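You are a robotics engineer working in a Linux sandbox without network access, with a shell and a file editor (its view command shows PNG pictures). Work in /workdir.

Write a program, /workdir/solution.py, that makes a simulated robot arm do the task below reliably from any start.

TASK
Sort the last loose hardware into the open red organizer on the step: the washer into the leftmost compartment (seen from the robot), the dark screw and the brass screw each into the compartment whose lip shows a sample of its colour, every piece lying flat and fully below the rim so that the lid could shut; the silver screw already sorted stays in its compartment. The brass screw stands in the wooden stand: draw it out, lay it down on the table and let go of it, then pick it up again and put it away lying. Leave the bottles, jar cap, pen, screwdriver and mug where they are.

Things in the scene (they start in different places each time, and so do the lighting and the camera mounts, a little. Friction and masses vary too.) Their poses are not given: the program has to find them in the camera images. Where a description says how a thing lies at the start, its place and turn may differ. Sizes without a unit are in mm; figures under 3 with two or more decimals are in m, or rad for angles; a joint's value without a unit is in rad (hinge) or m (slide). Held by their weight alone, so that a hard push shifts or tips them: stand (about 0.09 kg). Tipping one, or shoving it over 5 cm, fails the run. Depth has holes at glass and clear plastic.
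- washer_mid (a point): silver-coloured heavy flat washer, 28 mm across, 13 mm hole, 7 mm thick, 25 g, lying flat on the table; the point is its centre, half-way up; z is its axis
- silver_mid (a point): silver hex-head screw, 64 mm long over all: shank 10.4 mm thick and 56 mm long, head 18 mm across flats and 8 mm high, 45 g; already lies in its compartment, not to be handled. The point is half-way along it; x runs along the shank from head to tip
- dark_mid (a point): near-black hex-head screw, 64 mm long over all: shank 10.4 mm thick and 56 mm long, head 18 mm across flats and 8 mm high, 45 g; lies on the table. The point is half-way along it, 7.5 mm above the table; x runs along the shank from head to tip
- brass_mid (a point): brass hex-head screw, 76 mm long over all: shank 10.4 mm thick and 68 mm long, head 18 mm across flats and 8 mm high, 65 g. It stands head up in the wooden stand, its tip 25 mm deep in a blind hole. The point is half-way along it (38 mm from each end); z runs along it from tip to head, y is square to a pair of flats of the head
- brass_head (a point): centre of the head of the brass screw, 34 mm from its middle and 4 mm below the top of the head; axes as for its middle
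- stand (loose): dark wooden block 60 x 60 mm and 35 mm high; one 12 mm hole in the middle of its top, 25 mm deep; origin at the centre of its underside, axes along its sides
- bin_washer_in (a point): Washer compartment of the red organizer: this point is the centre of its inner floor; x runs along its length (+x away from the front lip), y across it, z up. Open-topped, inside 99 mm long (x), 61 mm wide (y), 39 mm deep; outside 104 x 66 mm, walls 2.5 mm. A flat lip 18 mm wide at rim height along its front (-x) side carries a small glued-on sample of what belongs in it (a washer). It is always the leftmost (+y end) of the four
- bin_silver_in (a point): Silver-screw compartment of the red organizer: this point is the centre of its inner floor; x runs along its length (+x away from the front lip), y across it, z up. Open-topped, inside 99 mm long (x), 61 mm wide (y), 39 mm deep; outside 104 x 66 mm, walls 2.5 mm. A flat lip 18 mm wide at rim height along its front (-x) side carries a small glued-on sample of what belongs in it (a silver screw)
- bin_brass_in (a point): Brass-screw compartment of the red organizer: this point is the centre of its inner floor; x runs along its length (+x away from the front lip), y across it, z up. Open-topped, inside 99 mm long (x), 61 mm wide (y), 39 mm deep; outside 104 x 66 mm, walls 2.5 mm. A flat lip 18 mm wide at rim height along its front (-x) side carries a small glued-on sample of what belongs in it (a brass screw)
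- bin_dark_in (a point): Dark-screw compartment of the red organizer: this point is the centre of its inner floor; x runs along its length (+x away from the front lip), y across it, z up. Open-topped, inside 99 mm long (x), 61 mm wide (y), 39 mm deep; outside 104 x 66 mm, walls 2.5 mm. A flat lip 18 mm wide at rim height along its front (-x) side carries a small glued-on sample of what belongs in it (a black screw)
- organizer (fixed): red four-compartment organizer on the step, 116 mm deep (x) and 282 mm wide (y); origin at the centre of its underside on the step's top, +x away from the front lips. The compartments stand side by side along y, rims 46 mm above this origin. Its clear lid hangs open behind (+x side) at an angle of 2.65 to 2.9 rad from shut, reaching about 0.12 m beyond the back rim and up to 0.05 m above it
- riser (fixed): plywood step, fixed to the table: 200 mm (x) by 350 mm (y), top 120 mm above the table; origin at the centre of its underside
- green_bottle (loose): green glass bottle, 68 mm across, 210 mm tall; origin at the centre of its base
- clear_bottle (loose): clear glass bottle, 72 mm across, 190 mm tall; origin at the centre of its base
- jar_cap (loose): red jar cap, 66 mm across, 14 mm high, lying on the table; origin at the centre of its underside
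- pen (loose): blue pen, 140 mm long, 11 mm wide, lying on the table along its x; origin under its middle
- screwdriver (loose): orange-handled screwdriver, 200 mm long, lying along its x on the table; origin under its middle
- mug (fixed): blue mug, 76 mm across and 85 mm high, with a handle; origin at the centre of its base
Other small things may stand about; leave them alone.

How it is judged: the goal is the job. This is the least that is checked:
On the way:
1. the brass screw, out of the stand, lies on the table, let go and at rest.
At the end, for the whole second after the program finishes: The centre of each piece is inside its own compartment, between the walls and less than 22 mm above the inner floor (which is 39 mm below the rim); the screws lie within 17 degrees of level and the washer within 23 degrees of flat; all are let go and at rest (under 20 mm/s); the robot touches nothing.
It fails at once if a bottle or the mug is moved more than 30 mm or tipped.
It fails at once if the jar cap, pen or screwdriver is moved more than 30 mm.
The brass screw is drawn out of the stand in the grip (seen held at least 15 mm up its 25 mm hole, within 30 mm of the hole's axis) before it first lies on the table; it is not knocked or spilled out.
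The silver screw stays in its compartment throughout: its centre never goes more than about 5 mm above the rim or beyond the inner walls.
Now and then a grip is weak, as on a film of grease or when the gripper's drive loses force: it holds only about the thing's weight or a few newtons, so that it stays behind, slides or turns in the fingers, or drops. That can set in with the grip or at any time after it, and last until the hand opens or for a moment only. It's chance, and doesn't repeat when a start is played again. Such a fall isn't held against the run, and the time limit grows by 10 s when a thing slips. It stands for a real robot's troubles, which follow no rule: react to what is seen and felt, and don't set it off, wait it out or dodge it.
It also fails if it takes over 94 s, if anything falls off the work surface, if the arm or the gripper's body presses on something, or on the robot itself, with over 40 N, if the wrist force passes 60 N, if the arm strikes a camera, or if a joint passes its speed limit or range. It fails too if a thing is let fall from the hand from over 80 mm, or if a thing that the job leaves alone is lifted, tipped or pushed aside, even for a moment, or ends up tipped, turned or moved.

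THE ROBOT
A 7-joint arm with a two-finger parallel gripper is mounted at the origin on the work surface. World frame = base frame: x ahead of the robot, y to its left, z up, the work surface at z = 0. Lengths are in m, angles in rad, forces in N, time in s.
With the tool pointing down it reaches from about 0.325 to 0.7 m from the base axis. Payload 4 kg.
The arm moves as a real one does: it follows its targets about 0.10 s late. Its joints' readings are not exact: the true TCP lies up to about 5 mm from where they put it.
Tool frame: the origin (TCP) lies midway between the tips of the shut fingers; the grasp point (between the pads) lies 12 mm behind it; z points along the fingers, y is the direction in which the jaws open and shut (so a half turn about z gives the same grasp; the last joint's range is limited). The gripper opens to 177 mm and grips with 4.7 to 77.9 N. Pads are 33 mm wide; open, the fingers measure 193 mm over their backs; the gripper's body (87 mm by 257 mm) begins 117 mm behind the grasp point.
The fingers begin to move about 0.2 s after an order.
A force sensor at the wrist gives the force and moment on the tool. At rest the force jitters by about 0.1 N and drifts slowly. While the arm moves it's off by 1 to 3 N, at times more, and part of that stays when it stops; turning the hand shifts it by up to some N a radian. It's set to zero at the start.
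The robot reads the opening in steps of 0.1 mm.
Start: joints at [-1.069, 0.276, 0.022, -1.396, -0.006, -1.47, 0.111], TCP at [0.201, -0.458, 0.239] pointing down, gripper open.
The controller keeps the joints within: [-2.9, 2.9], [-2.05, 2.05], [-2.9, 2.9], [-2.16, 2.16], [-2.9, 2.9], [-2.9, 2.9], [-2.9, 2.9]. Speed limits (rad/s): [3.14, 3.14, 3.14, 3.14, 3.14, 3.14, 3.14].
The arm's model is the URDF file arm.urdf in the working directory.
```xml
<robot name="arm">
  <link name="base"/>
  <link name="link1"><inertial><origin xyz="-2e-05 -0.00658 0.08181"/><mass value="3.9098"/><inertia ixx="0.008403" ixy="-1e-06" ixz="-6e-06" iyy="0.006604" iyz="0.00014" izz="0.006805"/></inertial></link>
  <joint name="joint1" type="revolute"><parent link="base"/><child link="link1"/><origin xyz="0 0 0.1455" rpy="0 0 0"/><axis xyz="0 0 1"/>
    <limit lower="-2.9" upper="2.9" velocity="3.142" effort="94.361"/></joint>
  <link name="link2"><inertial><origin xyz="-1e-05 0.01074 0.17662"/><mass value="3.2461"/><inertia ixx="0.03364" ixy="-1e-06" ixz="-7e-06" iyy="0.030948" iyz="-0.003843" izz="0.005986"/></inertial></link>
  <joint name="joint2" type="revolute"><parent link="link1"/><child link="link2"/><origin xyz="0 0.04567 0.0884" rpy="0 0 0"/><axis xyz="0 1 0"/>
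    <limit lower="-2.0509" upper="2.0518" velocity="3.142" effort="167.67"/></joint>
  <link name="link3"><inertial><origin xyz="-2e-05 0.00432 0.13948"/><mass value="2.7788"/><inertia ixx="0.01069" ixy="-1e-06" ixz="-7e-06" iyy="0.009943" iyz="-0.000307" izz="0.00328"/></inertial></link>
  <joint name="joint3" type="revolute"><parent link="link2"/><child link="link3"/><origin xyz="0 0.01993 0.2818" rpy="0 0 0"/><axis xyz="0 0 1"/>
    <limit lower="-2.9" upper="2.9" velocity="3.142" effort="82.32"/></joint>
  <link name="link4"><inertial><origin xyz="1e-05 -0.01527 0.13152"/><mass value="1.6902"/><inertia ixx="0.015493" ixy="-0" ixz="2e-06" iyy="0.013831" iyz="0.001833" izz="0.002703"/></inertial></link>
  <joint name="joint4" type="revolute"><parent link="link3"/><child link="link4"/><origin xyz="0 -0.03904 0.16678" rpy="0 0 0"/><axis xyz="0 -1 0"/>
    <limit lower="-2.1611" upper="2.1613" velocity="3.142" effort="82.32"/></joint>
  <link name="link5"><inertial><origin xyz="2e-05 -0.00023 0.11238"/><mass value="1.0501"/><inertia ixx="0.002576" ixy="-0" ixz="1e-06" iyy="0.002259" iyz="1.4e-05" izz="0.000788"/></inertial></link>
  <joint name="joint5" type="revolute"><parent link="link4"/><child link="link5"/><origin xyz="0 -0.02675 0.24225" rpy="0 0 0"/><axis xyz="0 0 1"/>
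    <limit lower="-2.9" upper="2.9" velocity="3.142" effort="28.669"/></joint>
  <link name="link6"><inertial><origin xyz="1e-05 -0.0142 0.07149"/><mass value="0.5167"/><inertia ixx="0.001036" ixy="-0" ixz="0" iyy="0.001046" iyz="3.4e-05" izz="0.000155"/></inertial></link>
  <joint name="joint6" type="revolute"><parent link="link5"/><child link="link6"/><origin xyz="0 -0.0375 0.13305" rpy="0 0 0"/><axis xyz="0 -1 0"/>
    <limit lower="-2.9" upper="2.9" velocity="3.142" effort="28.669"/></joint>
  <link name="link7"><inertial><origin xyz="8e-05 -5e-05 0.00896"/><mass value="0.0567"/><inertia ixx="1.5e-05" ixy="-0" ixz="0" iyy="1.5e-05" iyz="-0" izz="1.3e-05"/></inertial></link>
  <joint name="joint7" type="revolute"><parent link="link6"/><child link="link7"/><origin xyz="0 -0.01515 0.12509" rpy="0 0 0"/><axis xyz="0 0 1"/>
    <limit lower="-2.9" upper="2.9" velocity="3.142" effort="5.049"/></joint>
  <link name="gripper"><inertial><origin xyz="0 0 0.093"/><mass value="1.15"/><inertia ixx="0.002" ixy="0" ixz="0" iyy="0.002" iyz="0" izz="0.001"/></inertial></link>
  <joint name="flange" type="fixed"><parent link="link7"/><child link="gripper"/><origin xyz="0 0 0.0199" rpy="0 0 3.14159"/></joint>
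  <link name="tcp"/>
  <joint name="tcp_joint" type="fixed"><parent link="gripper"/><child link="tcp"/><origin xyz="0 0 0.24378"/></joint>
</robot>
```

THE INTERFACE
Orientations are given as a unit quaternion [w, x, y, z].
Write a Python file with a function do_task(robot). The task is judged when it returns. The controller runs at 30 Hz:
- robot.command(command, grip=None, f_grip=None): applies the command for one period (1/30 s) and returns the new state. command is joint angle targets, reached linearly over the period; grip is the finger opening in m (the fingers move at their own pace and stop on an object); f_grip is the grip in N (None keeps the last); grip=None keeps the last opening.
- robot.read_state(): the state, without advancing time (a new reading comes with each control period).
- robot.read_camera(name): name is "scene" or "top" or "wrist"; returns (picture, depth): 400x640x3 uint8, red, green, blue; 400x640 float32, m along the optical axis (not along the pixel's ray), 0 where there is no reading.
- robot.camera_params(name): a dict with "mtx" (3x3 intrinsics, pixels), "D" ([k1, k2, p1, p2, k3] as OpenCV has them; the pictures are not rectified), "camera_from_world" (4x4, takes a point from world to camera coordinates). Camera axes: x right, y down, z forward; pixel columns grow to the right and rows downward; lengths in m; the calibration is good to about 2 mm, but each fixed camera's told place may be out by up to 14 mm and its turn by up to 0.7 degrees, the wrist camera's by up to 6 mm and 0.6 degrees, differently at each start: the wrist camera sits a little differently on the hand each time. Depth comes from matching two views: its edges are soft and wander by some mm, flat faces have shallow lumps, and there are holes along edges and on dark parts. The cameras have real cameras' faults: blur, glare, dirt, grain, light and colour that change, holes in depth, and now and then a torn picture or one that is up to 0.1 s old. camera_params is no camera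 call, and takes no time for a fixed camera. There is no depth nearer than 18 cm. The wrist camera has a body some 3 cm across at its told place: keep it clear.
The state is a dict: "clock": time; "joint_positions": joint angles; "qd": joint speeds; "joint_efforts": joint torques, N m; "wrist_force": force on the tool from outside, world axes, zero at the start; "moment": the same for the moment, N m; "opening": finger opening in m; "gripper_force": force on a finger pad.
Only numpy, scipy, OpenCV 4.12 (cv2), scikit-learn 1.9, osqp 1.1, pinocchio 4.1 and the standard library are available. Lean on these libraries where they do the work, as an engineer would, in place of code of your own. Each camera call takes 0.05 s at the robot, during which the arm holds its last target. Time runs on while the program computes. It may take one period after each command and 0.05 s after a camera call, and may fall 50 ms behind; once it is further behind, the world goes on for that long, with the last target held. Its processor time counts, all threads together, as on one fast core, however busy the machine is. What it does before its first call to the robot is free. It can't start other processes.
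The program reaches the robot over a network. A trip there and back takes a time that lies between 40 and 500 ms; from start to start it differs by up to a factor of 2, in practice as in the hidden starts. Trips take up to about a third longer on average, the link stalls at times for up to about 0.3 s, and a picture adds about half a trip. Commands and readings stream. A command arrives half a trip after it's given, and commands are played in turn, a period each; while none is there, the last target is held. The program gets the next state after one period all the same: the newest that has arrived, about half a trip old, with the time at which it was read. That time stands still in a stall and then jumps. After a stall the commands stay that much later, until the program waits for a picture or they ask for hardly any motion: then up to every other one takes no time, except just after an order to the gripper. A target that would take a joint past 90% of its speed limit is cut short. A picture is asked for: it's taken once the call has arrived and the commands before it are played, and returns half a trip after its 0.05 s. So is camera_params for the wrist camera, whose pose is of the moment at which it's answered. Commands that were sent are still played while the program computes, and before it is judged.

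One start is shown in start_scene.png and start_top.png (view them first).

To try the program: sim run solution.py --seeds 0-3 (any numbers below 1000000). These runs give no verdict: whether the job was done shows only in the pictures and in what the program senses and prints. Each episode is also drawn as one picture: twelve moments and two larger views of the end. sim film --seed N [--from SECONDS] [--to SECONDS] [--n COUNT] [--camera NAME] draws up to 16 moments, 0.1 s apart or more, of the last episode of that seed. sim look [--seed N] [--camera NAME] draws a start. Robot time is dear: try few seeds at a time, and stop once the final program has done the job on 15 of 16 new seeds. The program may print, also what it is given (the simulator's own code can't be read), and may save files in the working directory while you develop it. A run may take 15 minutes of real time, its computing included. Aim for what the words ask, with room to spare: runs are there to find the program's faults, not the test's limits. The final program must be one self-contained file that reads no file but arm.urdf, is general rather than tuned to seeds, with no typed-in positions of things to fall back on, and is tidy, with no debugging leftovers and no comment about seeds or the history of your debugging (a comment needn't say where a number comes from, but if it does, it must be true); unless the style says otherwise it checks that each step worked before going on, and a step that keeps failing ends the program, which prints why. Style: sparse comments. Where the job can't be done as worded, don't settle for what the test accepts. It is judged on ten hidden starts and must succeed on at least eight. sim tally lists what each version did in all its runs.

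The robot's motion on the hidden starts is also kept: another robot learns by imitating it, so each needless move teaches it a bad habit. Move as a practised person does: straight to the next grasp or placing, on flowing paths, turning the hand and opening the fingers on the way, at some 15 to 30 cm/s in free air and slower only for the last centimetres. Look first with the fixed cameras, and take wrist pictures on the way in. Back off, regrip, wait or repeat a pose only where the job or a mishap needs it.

View /workdir/start_scene.png

View /workdir/start_top.png

```bash
cd /workdir; ls -la; cat arm.urdf | head -50; sim --help; nproc; python -V; which python python3
```

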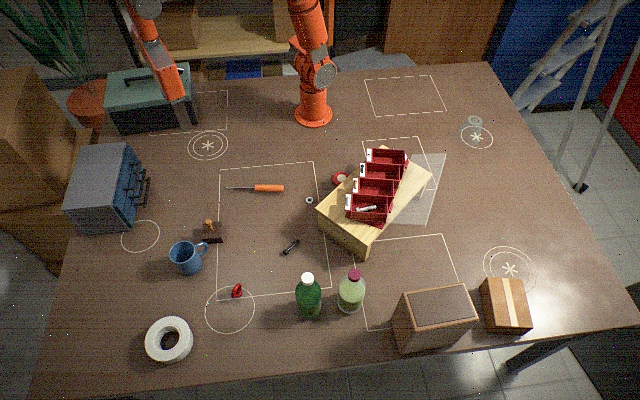

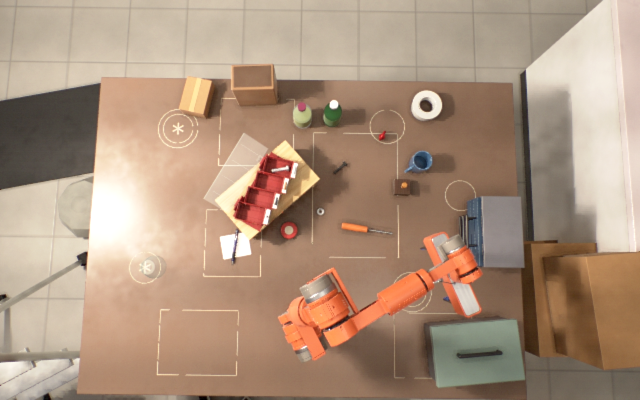

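```text
total 892
drwxr-xr-x  3 agent agent   4096 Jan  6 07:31 .
drwxr-xr-x 23 root  root    4096 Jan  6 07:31 ..
-rw-r--r--  1 agent agent   3474 Jan  1  1970 arm.urdf
drwxr-xr-x  2 agent agent   4096 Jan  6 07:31 pics
-rw-r--r--  1 agent agent 582306 Jan  1  1970 start_scene.png
-rw-r--r--  1 agent agent 307544 Jan  1  1970 start_top.png
<robot name="arm">
  <link name="base"/>
  <link name="link1"><inertial><origin xyz="-2e-05 -0.00658 0.08181"/><mass value="3.9098"/><inertia ixx="0.008403" ixy="-1e-06" ixz="-6e-06" iyy="0.006604" iyz="0.00014" izz="0.006805"/></inertial></link>
  <joint name="joint1" type="revolute"><parent link="base"/><child link="link1"/><origin xyz="0 0 0.1455" rpy="0 0 0"/><axis xyz="0 0 1"/>
    <limit lower="-2.9" upper="2.9" velocity="3.142" effort="94.361"/></joint>
  <link name="link2"><inertial><origin xyz="-1e-05 0.01074 0.17662"/><mass value="3.2461"/><inertia ixx="0.03364" ixy="-1e-06" ixz="-7e-06" iyy="0.030948" iyz="-0.003843" izz="0.005986"/></inertial></link>
  <joint name="joint2" type="revolute"><parent link="link1"/><child link="link2"/><origin xyz="0 0.04567 0.0884" rpy="0 0 0"/><axis xyz="0 1 0"/>
    <limit lower="-2.0509" upper="2.0518" velocity="3.142" effort="167.67"/></joint>
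  <link name="link3"><inertial><origin xyz="-2e-05 0.00432 0.13948"/><mass value="2.7788"/><inertia ixx="0.01069" ixy="-1e-06" ixz="-7e-06" iyy="0.009943" iyz="-0.000307" izz="0.00328"/></inertial></link>
  <joint name="joint3" type="revolute"><parent link="link2"/><child link="link3"/><origin xyz="0 0.01993 0.2818" rpy="0 0 0"/><axis xyz="0 0 1"/>
    <limit lower="-2.9" upper="2.9" velocity="3.142" effort="82.32"/></joint>
  <link name="link4"><inertial><origin xyz="1e-05 -0.01527 0.13152"/><mass value="1.6902"/><inertia ixx="0.015493" ixy="-0" ixz="2e-06" iyy="0.013831" iyz="0.001833" izz="0.002703"/></inertial></link>
  <joint name="joint4" type="revolute"><parent link="link3"/><child link="link4"/><origin xyz="0 -0.03904 0.16678" rpy="0 0 0"/><axis xyz="0 -1 0"/>
    <limit lower="-2.1611" upper="2.1613" velocity="3.142" effort="82.32"/></joint>
  <link name="link5"><inertial><origin xyz="2e-05 -0.00023 0.11238"/><mass value="1.0501"/><inertia ixx="0.002576" ixy="-0" ixz="1e-06" iyy="0.002259" iyz="1.4e-05" izz="0.000788"/></inertial></link>
  <joint name="joint5" type="revolute"><parent link="link4"/><child link="link5"/><origin xyz="0 -0.02675 0.24225" rpy="0 0 0"/><axis xyz="0 0 1"/>
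    <limit lower="-2.9" upper="2.9" velocity="3.142" effort="28.669"/></joint>
  <link name="link6"><inertial><origin xyz="1e-05 -0.0142 0.07149"/><mass value="0.5167"/><inertia ixx="0.001036" ixy="-0" ixz="0" iyy="0.001046" iyz="3.4e-05" izz="0.000155"/></inertial></link>
  <joint name="joint6" type="revolute"><parent link="link5"/><child link="link6"/><origin xyz="0 -0.0375 0.13305" rpy="0 0 0"/><axis xyz="0 -1 0"/>
    <limit lower="-2.9" upper="2.9" velocity="3.142" effort="28.669"/></joint>
  <link name="link7"><inertial><origin xyz="8e-05 -5e-05 0.00896"/><mass value="0.0567"/><inertia ixx="1.5e-05" ixy="-0" ixz="0" iyy="1.5e-05" iyz="-0" izz="1.3e-05"/></inertial></link>
  <joint name="joint7" type="revolute"><parent link="link6"/><child link="link7"/><origin xyz="0 -0.01515 0.12509" rpy="0 0 0"/><axis xyz="0 0 1"/>
    <limit lower="-2.9" upper="2.9" velocity="3.142" effort="5.049"/></joint>
  <link name="gripper"><inertial><origin xyz="0 0 0.093"/><mass value="1.15"/><inertia ixx="0.002" ixy="0" ixz="0" iyy="0.002" iyz="0" izz="0.001"/></inertial></link>
  <joint name="flange" type="fixed"><parent link="link7"/><child link="gripper"/><origin xyz="0 0 0.0199" rpy="0 0 3.14159"/></joint>
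  <link name="tcp"/>
  <joint name="tcp_joint" type="fixed"><parent link="gripper"/><child link="tcp"/><origin xyz="0 0 0.24378"/></joint>
</robot>usage: sim [-h] {run,look,film,tally} ...

positional arguments:
  {run,look,film,tally}

options:
  -h, --help            show this help message and exit
4
Python 3.13.15
/bin/python
/bin/python3
```

```bash
cd /workdir; for c in run look film tally; do sim $c --help; done; ls pics; time sim look --seed 1; sim look --seed 2 --camera top; ls pics; python -c "import matplotlib; print(matplotlib.__version__)"; python -c "import PIL"
```

```text
usage: sim run [-h] [--seeds SEEDS] [--film] program

positional arguments:
  program

options:
  -h, --help     show this help message and exit
  --seeds SEEDS
  --film
usage: sim look [-h] [--seed SEED] [--camera CAMERA]

options:
  -h, --help       show this help message and exit
  --seed SEED
  --camera CAMERA
usage: sim film [-h] [--seed SEED] [--from START] [--to STOP] [--n N]
                [--camera CAMERA]

options:
  -h, --help       show this help message and exit
  --seed SEED
  --from START
  --to STOP
  --n N
  --camera CAMERA
usage: sim tally [-h] [program]

positional arguments:
  program

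options:
  -h, --help  show this help message and exit
picture: /workdir/pics/look_1.png
picture: /workdir/pics/look_2.png
look_1.png
look_2.png

real	0m2.382s
user	0m0.020s
sys	0m0.004s
Traceback (most recent call last):
  File "<string>", line 1, in <module>
    import matplotlib; print(matplotlib.__version__)
    ^^^^^^^^^^^^^^^^^
ModuleNotFoundError: No module named 'matplotlib'
```

View /workdir/pics/look_1.png

View /workdir/pics/look_2.png

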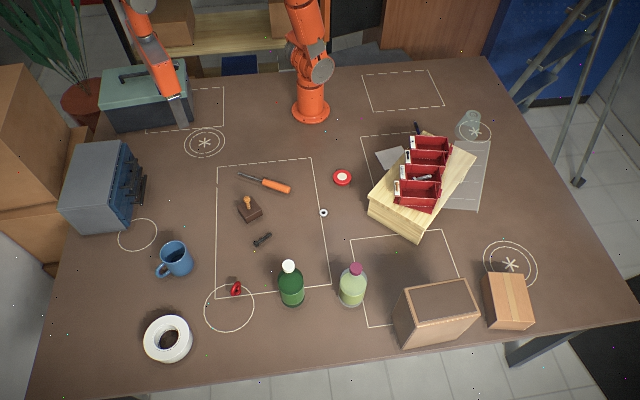

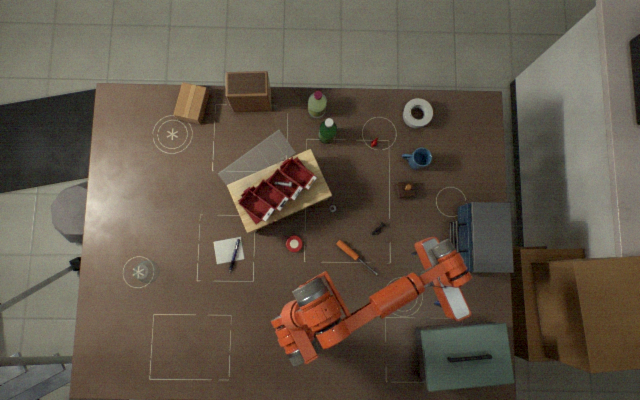

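```bash
cd /workdir; mkdir -p data dev; cat > dev/cap.py <<'E'
import numpy as np, pickle, time, os
def do_task(robot):
    s=robot.read_state(); print(s)
    out={'state':s}
    for n in ['top','scene','wrist']:
        im,d=robot.read_camera(n); p=robot.camera_params(n)
        out[n]=(im,d,p); print(n,robot.read_state()['clock'],p)
    k=len([f for f in os.listdir('/workdir/data') if f.startswith('cap')])
    pickle.dump(out,open('/workdir/data/cap_%d.pkl'%(int(abs(out['top'][2]['camera_from_world'][0,3])*1e6)),'wb'))
E
time sim run dev/cap.py --seeds 0-1; ls data pics
```

```text
seed 0: ran (1.82 s)
  peaks (forces smoothed over 0.04 s; joint_speed as a share of its limit): {'wrist_N': 0.63, 'joint_speed': 0.0}
  printed:
    {'clock': 0.0, 'joint_positions': array([-1.06751134,  0.2797212 ,  0.02607396, -1.40003782, -0.00401597,
           -1.46869716,  0.111644  ]), 'qd': array([-7.75723507e-04,  3.42284680e-03, -4.96852683e-04, -3.40817170e-03,
            9.58985519e-04,  1.06060393e-03,  6.18675801e-05]), 'joint_efforts': array([-5.01412853e-02, -2.13877534e+01, -9.17536764e-01,  1.17033230e+01,
           -1.01991838e+00,  2.07962931e-02,  2.98319687e-02]), 'wrist_force': array([0., 0., 0.]), 'moment': array([-0.00246252, -0.00159285, -0.00370402]), 'gripper_force': 0.0, 'opening': 0.177378}
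    top 0.1167 {'mtx': array([[505.        ,   0.        , 312.54444444],
           [  0.        , 504.43333333, 185.77777778],
           [  0.        ,   0.        ,   1.        ]]), 'D': array([0., 0., 0., 0., 0.]), 'camera_from_world': array([[-1.30042155e-02, -9.99915367e-01, -3.86932355e-04,
            -5.13234759e-02],
           [-9.87568993e-01,  1.29042673e-02, -1.56655561e-01,
             5.53055798e-01],
           [ 1.56647296e-01, -1.65506028e-03, -9.87653221e-01,
             1.93784508e+00],
           [ 0.00000000e+00,  0.00000000e+00,  0.00000000e+00,
             1.00000000e+00]])}
    scene 0.2667 {'mtx': array([[385.92777778,   0.        , 319.67222222],
           [  0.        , 385.76111111, 204.13333333],
           [  0.        ,   0.        ,   1.        ]]), 'D': array([-7.390e-03, -5.318e-02, -5.800e-04,  2.000e-05,  3.621e-02]), 'camera_from_world': array([[ 0.09581997,  0.99535139,  0.00970326, -0.01105995],
           [ 0.82533411, -0.07399582, -0.55977516, -0.376152  ],
           [-0.55645498,  0.06164607, -0.82858773,  1.58616732],
           [ 0.        ,  0.        ,  0.        ,  1.        ]])}
    wrist 0.4917 {'mtx': array([[362.85833333,   0.        , 312.625     ],
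           [  0.        , 361.925     , 201.8       ],
           [  0.        ,   0.        ,   1.        ]]), 'D': array([-0.05274,  0.05876,  0.00074,  0.00044, -0.01921]), 'camera_from_world': array([[-0.9143068 , -0.40501281, -0.00277454,  0.00726268],
           [-0.39457084,  0.88914635,  0.23180298,  0.45579152],
           [-0.0914162 ,  0.21303379, -0.9727588 ,  0.57853075],
           [ 0.        ,  0.        ,  0.        ,  1.        ]])}
seed 1: ran (1.8 s)
  peaks (forces smoothed over 0.04 s; joint_speed as a share of its limit): {'wrist_N': 0.63, 'joint_speed': 0.0}
  printed:
    {'clock': 0.0, 'joint_positions': array([-1.06750846,  0.27972384,  0.02606995, -1.40004069, -0.00401515,
           -1.46868955,  0.11163831]), 'qd': array([-0.00062706,  0.00380039,  0.00144271, -0.0025287 ,  0.0010866 ,
            0.00028894,  0.00035312]), 'joint_efforts': array([ -0.04578863, -21.35536552,  -0.90196671,  11.74187718,
            -0.99106764,   0.03323552,   0.02932486]), 'wrist_force': array([0., 0., 0.]), 'moment': array([ 0.00365516, -0.00836285,  0.00247423]), 'gripper_force': 0.0, 'opening': 0.177378}
    top 0.1083 {'mtx': array([[505.        ,   0.        , 312.54444444],
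           [  0.        , 504.43333333, 185.77777778],
           [  0.        ,   0.        ,   1.        ]]), 'D': array([0., 0., 0., 0., 0.]), 'camera_from_world': array([[-0.01999813, -0.99975068, -0.00993269, -0.01766823],
           [-0.98673038,  0.02133684, -0.16095932,  0.53620398],
           [ 0.16113112,  0.006582  , -0.98691106,  1.95536019],
           [ 0.        ,  0.        ,  0.        ,  1.        ]])}
    scene 0.2583 {'mtx': array([[385.92777778,   0.        , 319.67222222],
           [  0.        , 385.76111111, 204.13333333],
           [  0.        ,   0.        ,   1.        ]]), 'D': array([-7.390e-03, -5.318e-02, -5.800e-04,  2.000e-05,  3.621e-02]), 'camera_from_world': array([[ 0.13385277,  0.99096493,  0.00848235, -0.0350054 ],
           [ 0.81421694, -0.10509153, -0.57096983, -0.38714568],
           [-0.56491965,  0.08333236, -0.82092722,  1.55933363],
           [ 0.        ,  0.        ,  0.        ,  1.        ]])}
    wrist 0.475 {'mtx': array([[362.85833333,   0.        , 312.625     ],
           [  0.        , 361.925     , 201.8       ],
           [  0.        ,   0.        ,   1.        ]]), 'D': array([-0.05274,  0.05876,  0.00074,  0.00044, -0.01921]), 'camera_from_world': array([[-0.91430627, -0.405014  , -0.00277456,  0.00726775],
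           [-0.39457287,  0.88914785,  0.23179376,  0.45579713],
           [-0.09141272,  0.21302526, -0.972761  ,  0.57852893],
           [ 0.        ,  0.        ,  0.        ,  1.        ]])}
2 run
data:
cap_17668.pkl
cap_51323.pkl

pics:
look_1.png
look_2.png

real	0m4.650s
user	0m0.015s
sys	0m0.011s
```

```bash
cd /workdir; sim run dev/cap.py --seeds 2-15 | grep -E "^seed"; cat > dev/v1.py <<'E'
import pickle,glob,numpy as np,cv2,pinocchio as pin
np.set_printoptions(precision=4,suppress=True)
m=pin.buildModelFromUrdf('arm.urdf');d=m.createData()
fs=sorted(glob.glob('data/cap_*.pkl'),key=lambda f:__import__('os').path.getmtime(f))
for i,f in enumerate(fs):
    import os; os.rename(f,'data/s%d.pkl'%i) 
for i in range(3):
    o=pickle.load(open('data/s%d.pkl'%i,'rb'))
    pin.framesForwardKinematics(m,d,o['state']['joint_positions'])
    T=d.oMf[m.getFrameId('tcp')].homogeneous
    print(T); print(np.linalg.inv(T)@np.linalg.inv(o['wrist'][2]['camera_from_world']))
    for n in['top','scene']: print(np.linalg.inv(o[n][2]['camera_from_world'])[:3,3])
o=pickle.load(open('data/s0.pkl','rb'))
rows=[]
for n in ['top','scene','wrist']:
    im,dp,p=o[n]
    v,u=np.mgrid[:400,:640]
    xy=cv2.undistortPoints(np.stack([u,v],-1).reshape(-1,1,2).astype(float),p['mtx'],p['D']).reshape(400,640,2)
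    P=np.dstack([xy*dp[...,None],dp]); W=np.linalg.inv(p['camera_from_world']); P=P@W[:3,:3].T+W[:3,3]
    h=cv2.applyColorMap(np.clip((P[...,2]+.03)/.22*255,0,255).astype('u1'),cv2.COLORMAP_TURBO);h[dp==0]=0
    rows.append(np.hstack([im[...,::-1],h]))
cv2.imwrite('pics/a.png',np.vstack(rows))
E
python dev/v1.py; ls data
```

View /workdir/pics/a.png

```text
seed 2: ran (1.85 s)
seed 3: ran (1.8 s)
seed 4: ran (1.82 s)
seed 5: ran (1.97 s)
seed 6: ran (1.87 s)
seed 7: ran (1.84 s)
seed 8: ran (1.73 s)
seed 9: ran (1.72 s)
seed 10: ran (1.92 s)
seed 11: ran (1.79 s)
seed 12: ran (1.71 s)
seed 13: ran (1.71 s)
seed 14: ran (1.87 s)
seed 15: ran (1.7 s)
[[ 0.4052 -0.9142 -0.0006  0.203 ]
 [-0.9142 -0.4052  0.0075 -0.4557]
 [-0.0071 -0.0024 -1.      0.2349]
 [ 0.      0.      0.      1.    ]]
[[-0.0001 -0.9744 -0.2249  0.077 ]
 [ 1.     -0.0001 -0.0004 -0.0055]
 [ 0.0003 -0.2249  0.9744 -0.2228]
 [ 0.      0.      0.      1.    ]]
[ 0.2137 -0.042   2.0159]
[ 1.2008 -0.1359  1.0593]
[[ 0.4052 -0.9142 -0.0006  0.203 ]
 [-0.9142 -0.4051  0.0075 -0.4557]
 [-0.0071 -0.0024 -1.      0.2349]
 [ 0.      0.      0.      1.    ]]
[[-0.0001 -0.9744 -0.2249  0.077 ]
 [ 1.     -0.0001 -0.0004 -0.0055]
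 [ 0.0003 -0.2249  0.9744 -0.2228]
 [ 0.      0.      0.      1.    ]]
[ 0.242  -0.0552  2.0005]
[ 1.1941 -0.1146  1.1038]
[[ 0.4052 -0.9142 -0.0006  0.203 ]
 [-0.9142 -0.4052  0.0075 -0.4557]
 [-0.0071 -0.0024 -1.      0.2349]
 [ 0.      0.      0.      1.    ]]
[[-0.0002 -0.9744 -0.225   0.077 ]
 [ 1.     -0.0001 -0.0004 -0.0055]
 [ 0.0003 -0.225   0.9744 -0.2228]
 [ 0.      0.      0.      1.    ]]
[ 0.2319 -0.0293  2.0317]
[ 1.2103 -0.1006  1.0807]
s0.pkl
s1.pkl
s10.pkl
s11.pkl
s12.pkl
s13.pkl
s14.pkl
s15.pkl
s2.pkl
s3.pkl
s4.pkl
s5.pkl
s6.pkl
s7.pkl
s8.pkl
s9.pkl
```

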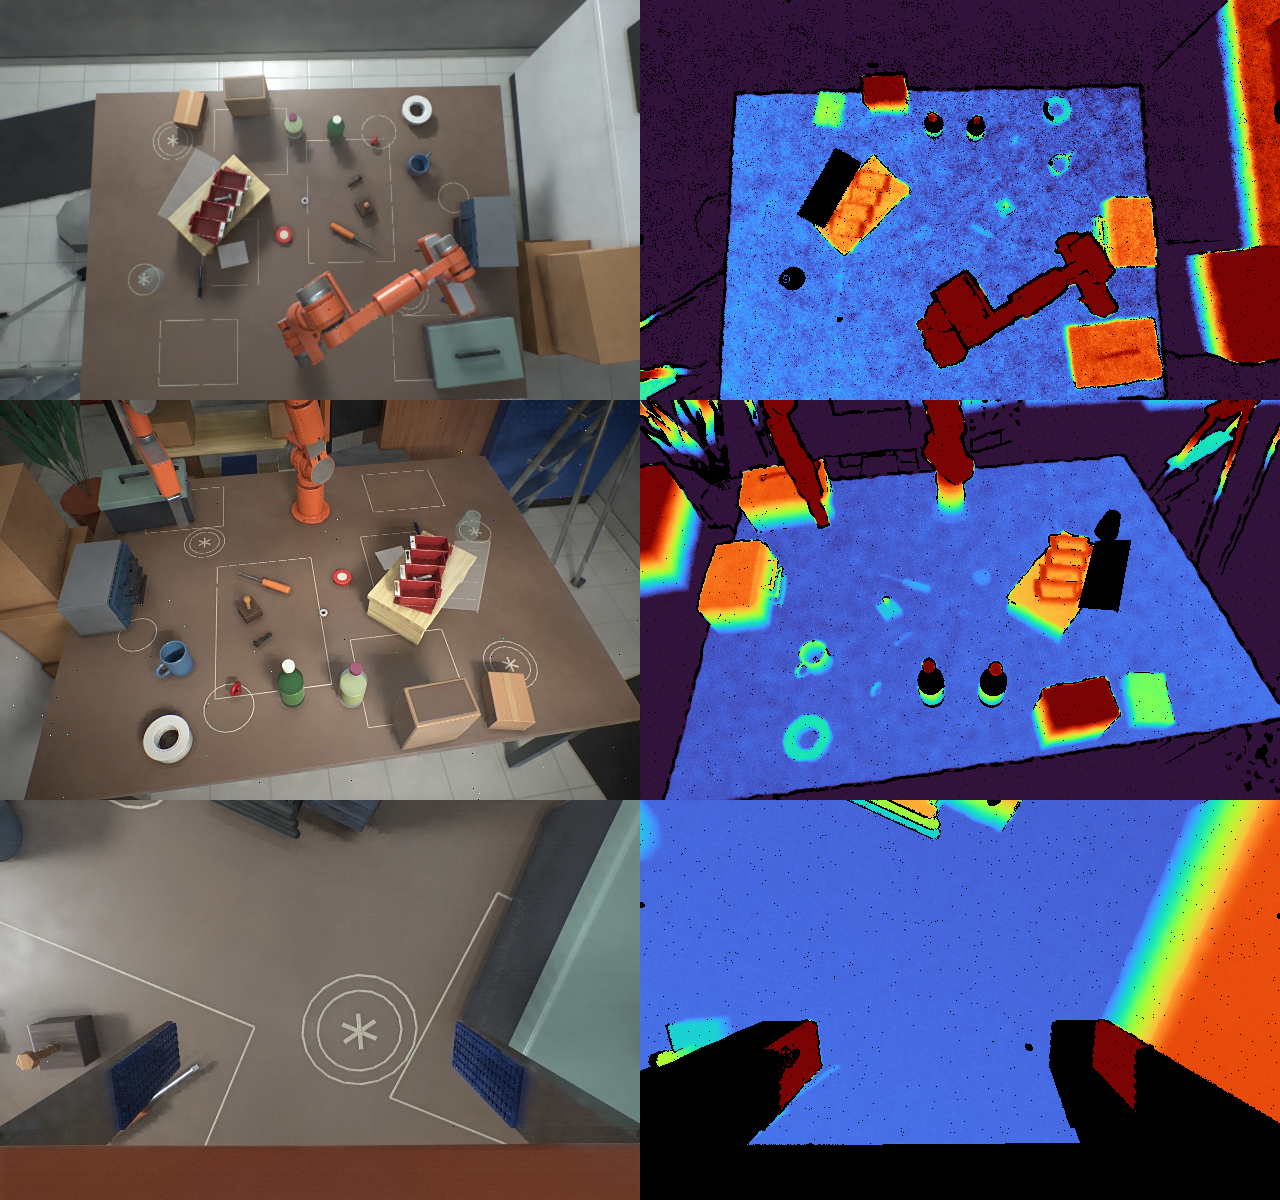

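```bash
cd /workdir; cat > dev/v2.py <<'E'
import pickle,numpy as np,cv2
def ortho(o,n,z=0,res=.002,x=(0.1,.9),y=(-.5,.6)):
    im,dp,p=o[n]
    X,Y=np.meshgrid(np.arange(x[1],x[0],-res),np.arange(y[1],y[0],-res),indexing='ij')
    P=np.stack([X,Y,0*X+z],-1).reshape(-1,3);T=p['camera_from_world']
    uv=cv2.projectPoints(P@T[:3,:3].T+T[:3,3],np.zeros(3),np.zeros(3),p['mtx'],p['D'])[0].reshape(*X.shape,2).astype('f4')
    return cv2.remap(im[...,::-1],uv,None,cv2.INTER_CUBIC)
if __name__=='__main__':
  for n in ['top','scene']:
    t=[ortho(pickle.load(open('data/s%d.pkl'%i,'rb')),n,res=.0022) for i in range(16)]
    cv2.imwrite('pics/%s.png'%n,np.vstack([np.hstack(t[i:i+4]) for i in range(0,16,4)]))
E
python dev/v2.py
```

View /workdir/pics/top.png

View /workdir/pics/scene.png

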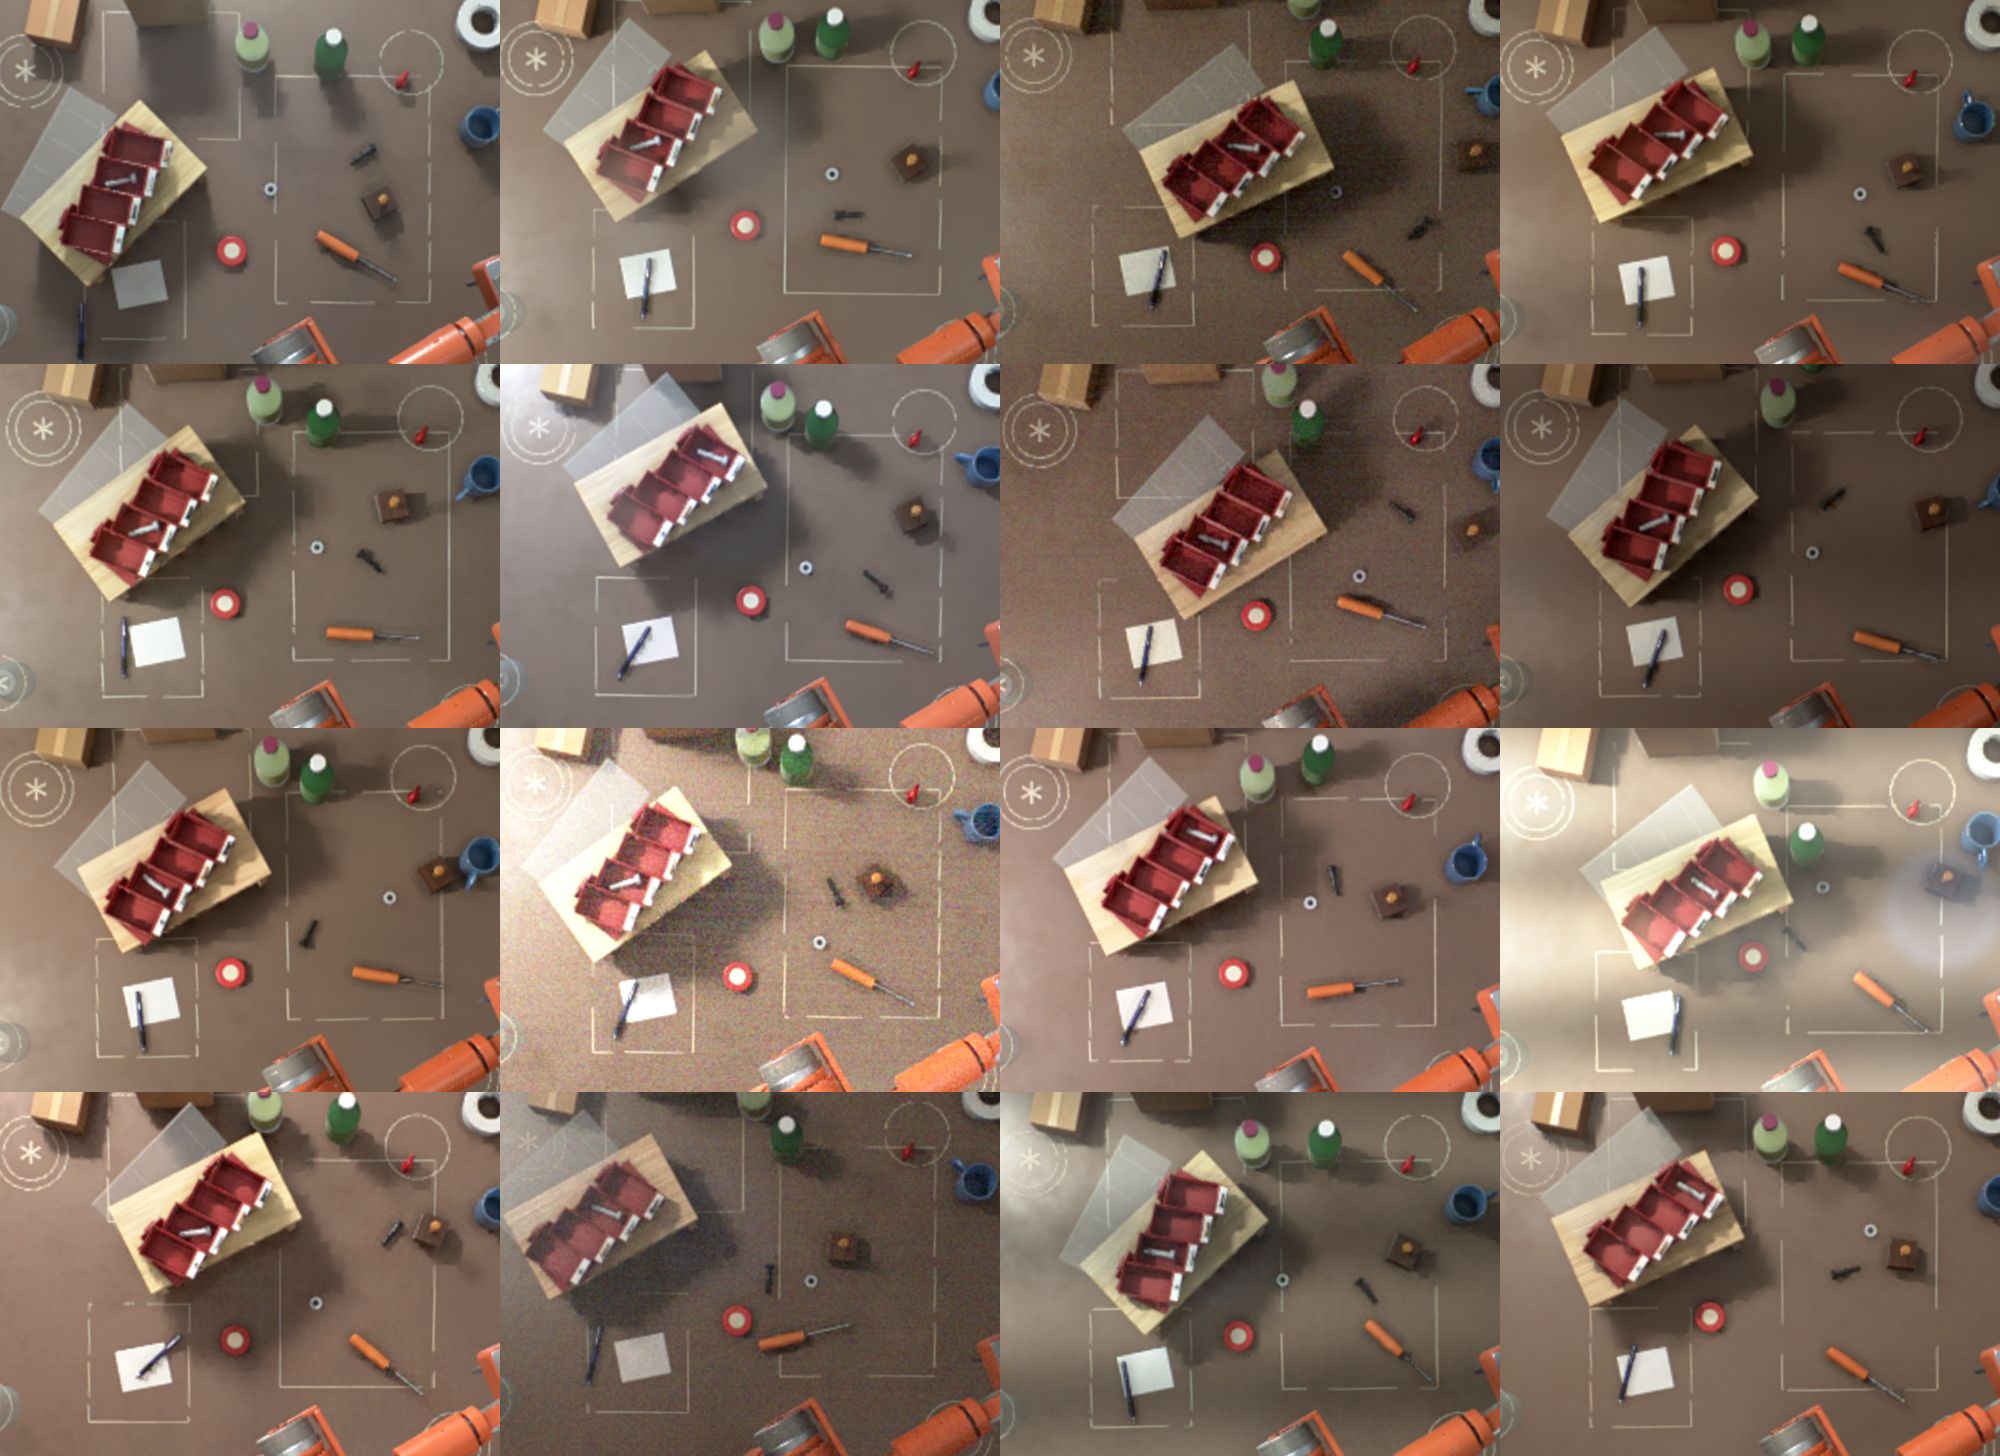

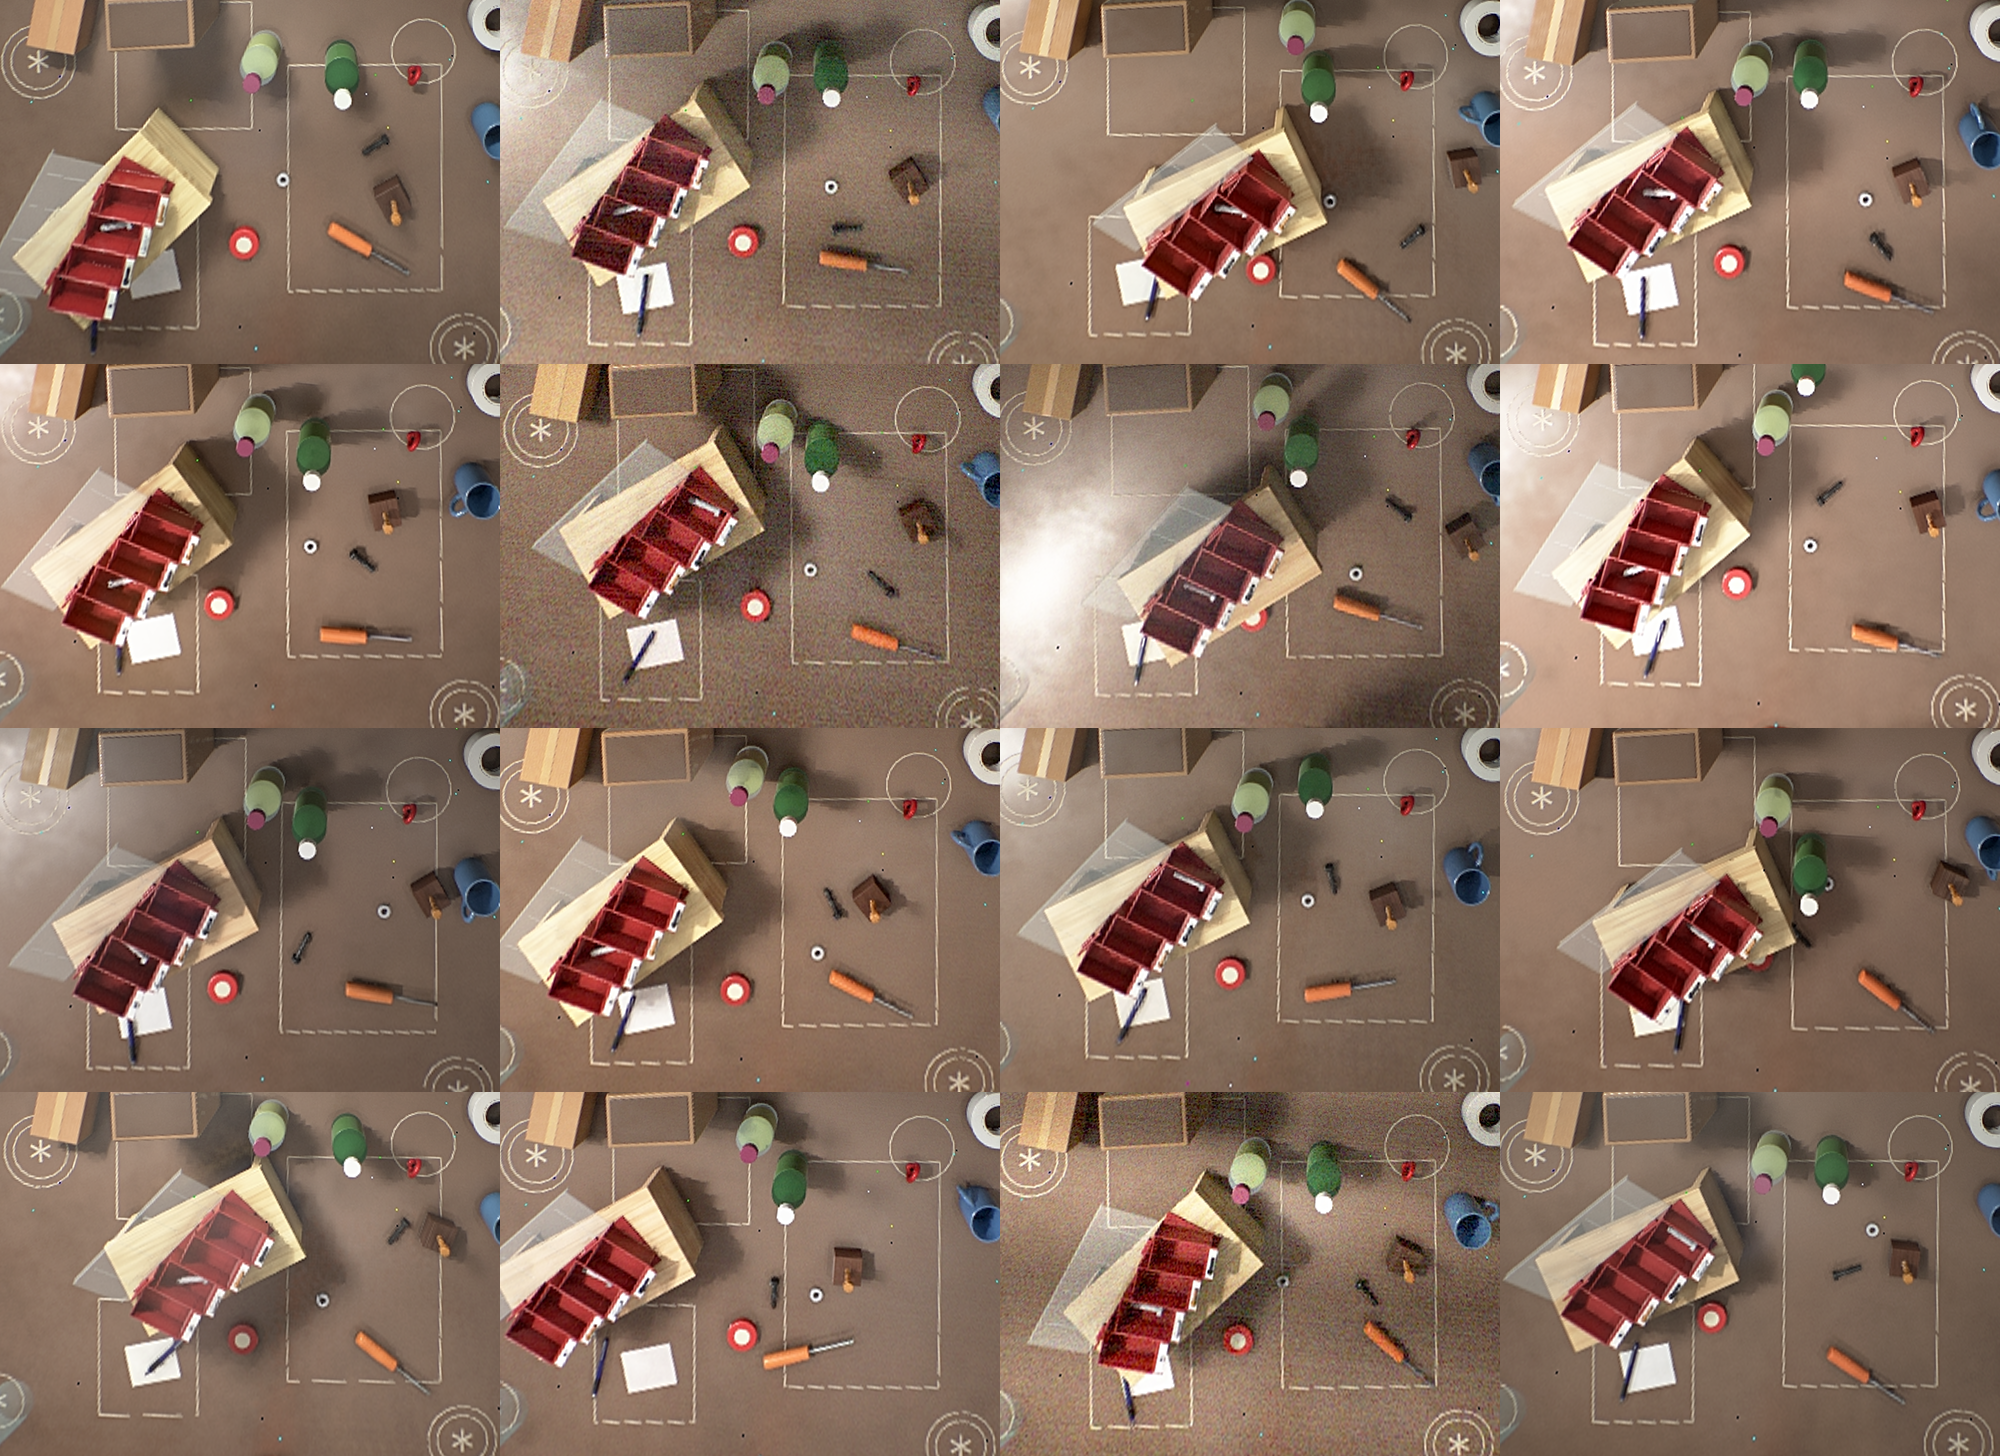

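```bash
cd /workdir; cat > dev/v3.py <<'E'
import pickle,numpy as np,cv2,sys
sys.path.insert(0,'dev')
from v2 import ortho
from scipy.spatial.transform import Rotation as Rot
np.set_printoptions(precision=4,suppress=True,linewidth=150)
def cloud(dp,p):
    v,u=np.mgrid[:400,:640]
    xy=cv2.undistortPoints(np.stack([u,v],-1).reshape(-1,1,2).astype(float),p['mtx'],p['D']).reshape(400,640,2)
    P=np.dstack([xy*dp[...,None],dp]); W=np.linalg.inv(p['camera_from_world']); return P@W[:3,:3].T+W[:3,3]
def level(o,n):
    im,dp,p=o[n];P=cloud(dp,p)[dp>0]
    P=P[(P[:,0]>-.1)&(P[:,0]<.9)&(abs(P[:,1])<.7)&(abs(P[:,2])<.05)]
    A=np.c_[P[:,:2],np.ones(len(P))];k=np.ones(len(P),bool)
    for t in (.02,.012,.008,.006):
        c=np.linalg.lstsq(A[k],P[k,2],rcond=None)[0];r=P[:,2]-A@c;k=abs(r)<max(t,2.5*r[k].std()) if t>.01 else abs(r)<2.5*r[k].std()
    W=np.linalg.inv(p['camera_from_world'])
    R=Rot.align_vectors([[0,0,1]],[[-c[0],-c[1],1]])[0].as_matrix()
    h=W[2,3]-(c[:2]@W[:2,3]+c[2]);W[:3,:3]=R@W[:3,:3];dz=h-W[2,3];W[2,3]=h
    o[n]=(im,dp,dict(p,camera_from_world=np.linalg.inv(W)))
    return np.r_[np.degrees(c[:2]),dz*1e3,r[k].std()*1e3]
def hp(a):
    g=np.log(a.astype('f4').mean(2)+5);return np.clip(cv2.GaussianBlur(g,(0,0),1.5)-cv2.GaussianBlur(g,(0,0),5),-.1,.1)
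def sh(a,b):
    r=cv2.matchTemplate(hp(a),hp(b)[30:-30,30:-30],cv2.TM_CCORR_NORMED);_,m,_,l=cv2.minMaxLoc(r);return (np.array(l)-30)*2,round(m,2)
if __name__=='__main__':
  ref=None
  for i in range(16):
    o=pickle.load(open('data/s%d.pkl'%i,'rb'))
    kw=dict(x=(.0,.85),y=(-.5,.1))
    s0=sh(ortho(o,'top',**kw),ortho(o,'scene',**kw))
    l=[level(o,n) for n in('top','scene','wrist')]
    a,b=ortho(o,'top',**kw),ortho(o,'scene',**kw)
    if ref is None: ref=b
    print(i,*[x.round(2) for x in l],s0,sh(a,b),sh(a,ref),sh(b,ref))
  t=[]
  for i in range(8):
    im=pickle.load(open('data/s%d.pkl'%i,'rb'))['wrist'][0][...,::-1]
    t.append(cv2.resize(np.hstack([im[205:345,90:200],im[205:345,435:545]]),None,fx=2.2,fy=2.2,interpolation=cv2.INTER_CUBIC))
  cv2.imwrite('pics/a.png',np.vstack([np.hstack(t[:4]),np.hstack(t[4:])]))
E
python dev/v3.py
```

View /workdir/pics/a.png

```text
0 [-0.24  0.46  0.94  6.78] [0.08 0.27 4.17 2.52] [0.02 0.57 3.75 0.9 ] (array([-26,  26]), 0.32) (array([-16,  10]), 0.34) (array([-16,  10]), 0.34) (array([0, 0]), 1.0)
1 [-0.18  0.06  1.49  6.73] [-0.45  0.5  -5.06  2.58] [0.35 0.68 3.18 0.89] (array([  2, -26]), 0.27) (array([ -4, -16]), 0.33) (array([-6, -6]), 0.23) (array([-2, 10]), 0.28)
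2 [ 0.15  0.13 -7.25  6.88] [-0.03  0.57  8.57  2.59] [-0.27  0.28  5.47  0.91] (array([ 16, -18]), 0.19) (array([  6, -16]), 0.2) (array([-4, -2]), 0.15) (array([-12,  14]), 0.29)
3 [-0.22  0.17  9.7   6.87] [-0.44 -0.08 -7.09  2.53] [-0.    0.58  8.18  0.91] (array([-12, -14]), 0.23) (array([-2, -2]), 0.32) (array([-8,  8]), 0.23) (array([-6,  8]), 0.39)
4 [-0.17 -0.52 -5.26  6.89] [ 0.16 -0.23  5.22  2.59] [0.14 0.64 2.24 0.9 ] (array([16,  4]), 0.3) (array([ 0, -8]), 0.34) (array([-10,   0]), 0.25) (array([-10,   6]), 0.36)
5 [-0.15 -0.01  6.71  6.75] [-0.28 -0.36 -2.49  2.53] [-0.07  0.36  5.64  0.9 ] (array([-12,  -4]), 0.2) (array([-4,  2]), 0.2) (array([-6,  4]), 0.16) (array([-2, -2]), 0.31)
6 [ 0.11 -0.43 -1.88  6.77] [ 0.3   0.19 -4.31  2.56] [0.06 0.62 0.74 0.89] (array([8, 8]), 0.18) (array([-10,   6]), 0.18) (array([-14,  10]), 0.14) (array([-4,  4]), 0.28)
7 [ 0.06 -0.14 -2.76  6.7 ] [ 0.43 -0.46 -0.12  2.53] [-0.34  0.37  2.84  0.9 ] (array([ 6, 16]), 0.28) (array([ 8, 10]), 0.36) (array([ 0, 10]), 0.23) (array([-10,  -2]), 0.37)
8 [ 0.52 -0.06 -4.61  6.56] [-0.38  0.16 -3.64  2.44] [-0.29  0.65  3.77  0.9 ] (array([ 12, -28]), 0.29) (array([8, 4]), 0.29) (array([-8, 14]), 0.24) (array([-18,  10]), 0.31)
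9 [ 0.1  -0.15 -1.38  6.8 ] [ 0.21  0.51 -3.94  2.55] [0.01 0.02 0.6  0.89] (array([  6, -20]), 0.31) (array([-10, -20]), 0.34) (array([-18,  -4]), 0.28) (array([-8, 12]), 0.36)
10 [-0.15  0.5   6.35  6.75] [ 0.29  0.37 -3.14  2.55] [0.22 0.51 7.74 0.91] (array([6, 8]), 0.27) (array([16, -6]), 0.28) (array([-2,  4]), 0.25) (array([-18,   8]), 0.36)
11 [-0.38 -0.07 -3.37  7.  ] [-0.3  -0.15  5.57  2.54] [-0.52  0.27  7.45  0.91] (array([-10,  10]), 0.22) (array([-10,   2]), 0.23) (array([-8, 12]), 0.17) (array([ 2, 10]), 0.34)
12 [0.28 0.32 6.28 6.89] [ 0.44 -0.33  9.59  2.64] [ 0.19  0.57 -1.23  0.89] (array([-14,   8]), 0.19) (array([ 4, -2]), 0.2) (array([-10,  12]), 0.23) (array([-12,  14]), 0.35)
13 [ 0.69  0.26 -2.69  6.84] [ 0.3  -0.02 -0.08  2.57] [-0.16 -0.03  1.48  0.89] (array([-10, -32]), 0.28) (array([ -2, -14]), 0.31) (array([-14,   4]), 0.2) (array([-12,  14]), 0.36)
14 [-0.06 -0.14 -4.03  6.71] [0.15 0.59 2.31 2.56] [0.23 0.39 1.91 0.9 ] (array([2, 0]), 0.24) (array([-16,  -8]), 0.27) (array([-24,   4]), 0.21) (array([-6, 12]), 0.33)
15 [-0.34  0.27 -9.26  6.75] [0.1  0.45 4.67 2.5 ] [-0.04  0.96 -0.67  0.89] (array([-2,  4]), 0.28) (array([ -4, -12]), 0.32) (array([-8, -2]), 0.23) (array([-6, 10]), 0.38)
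```

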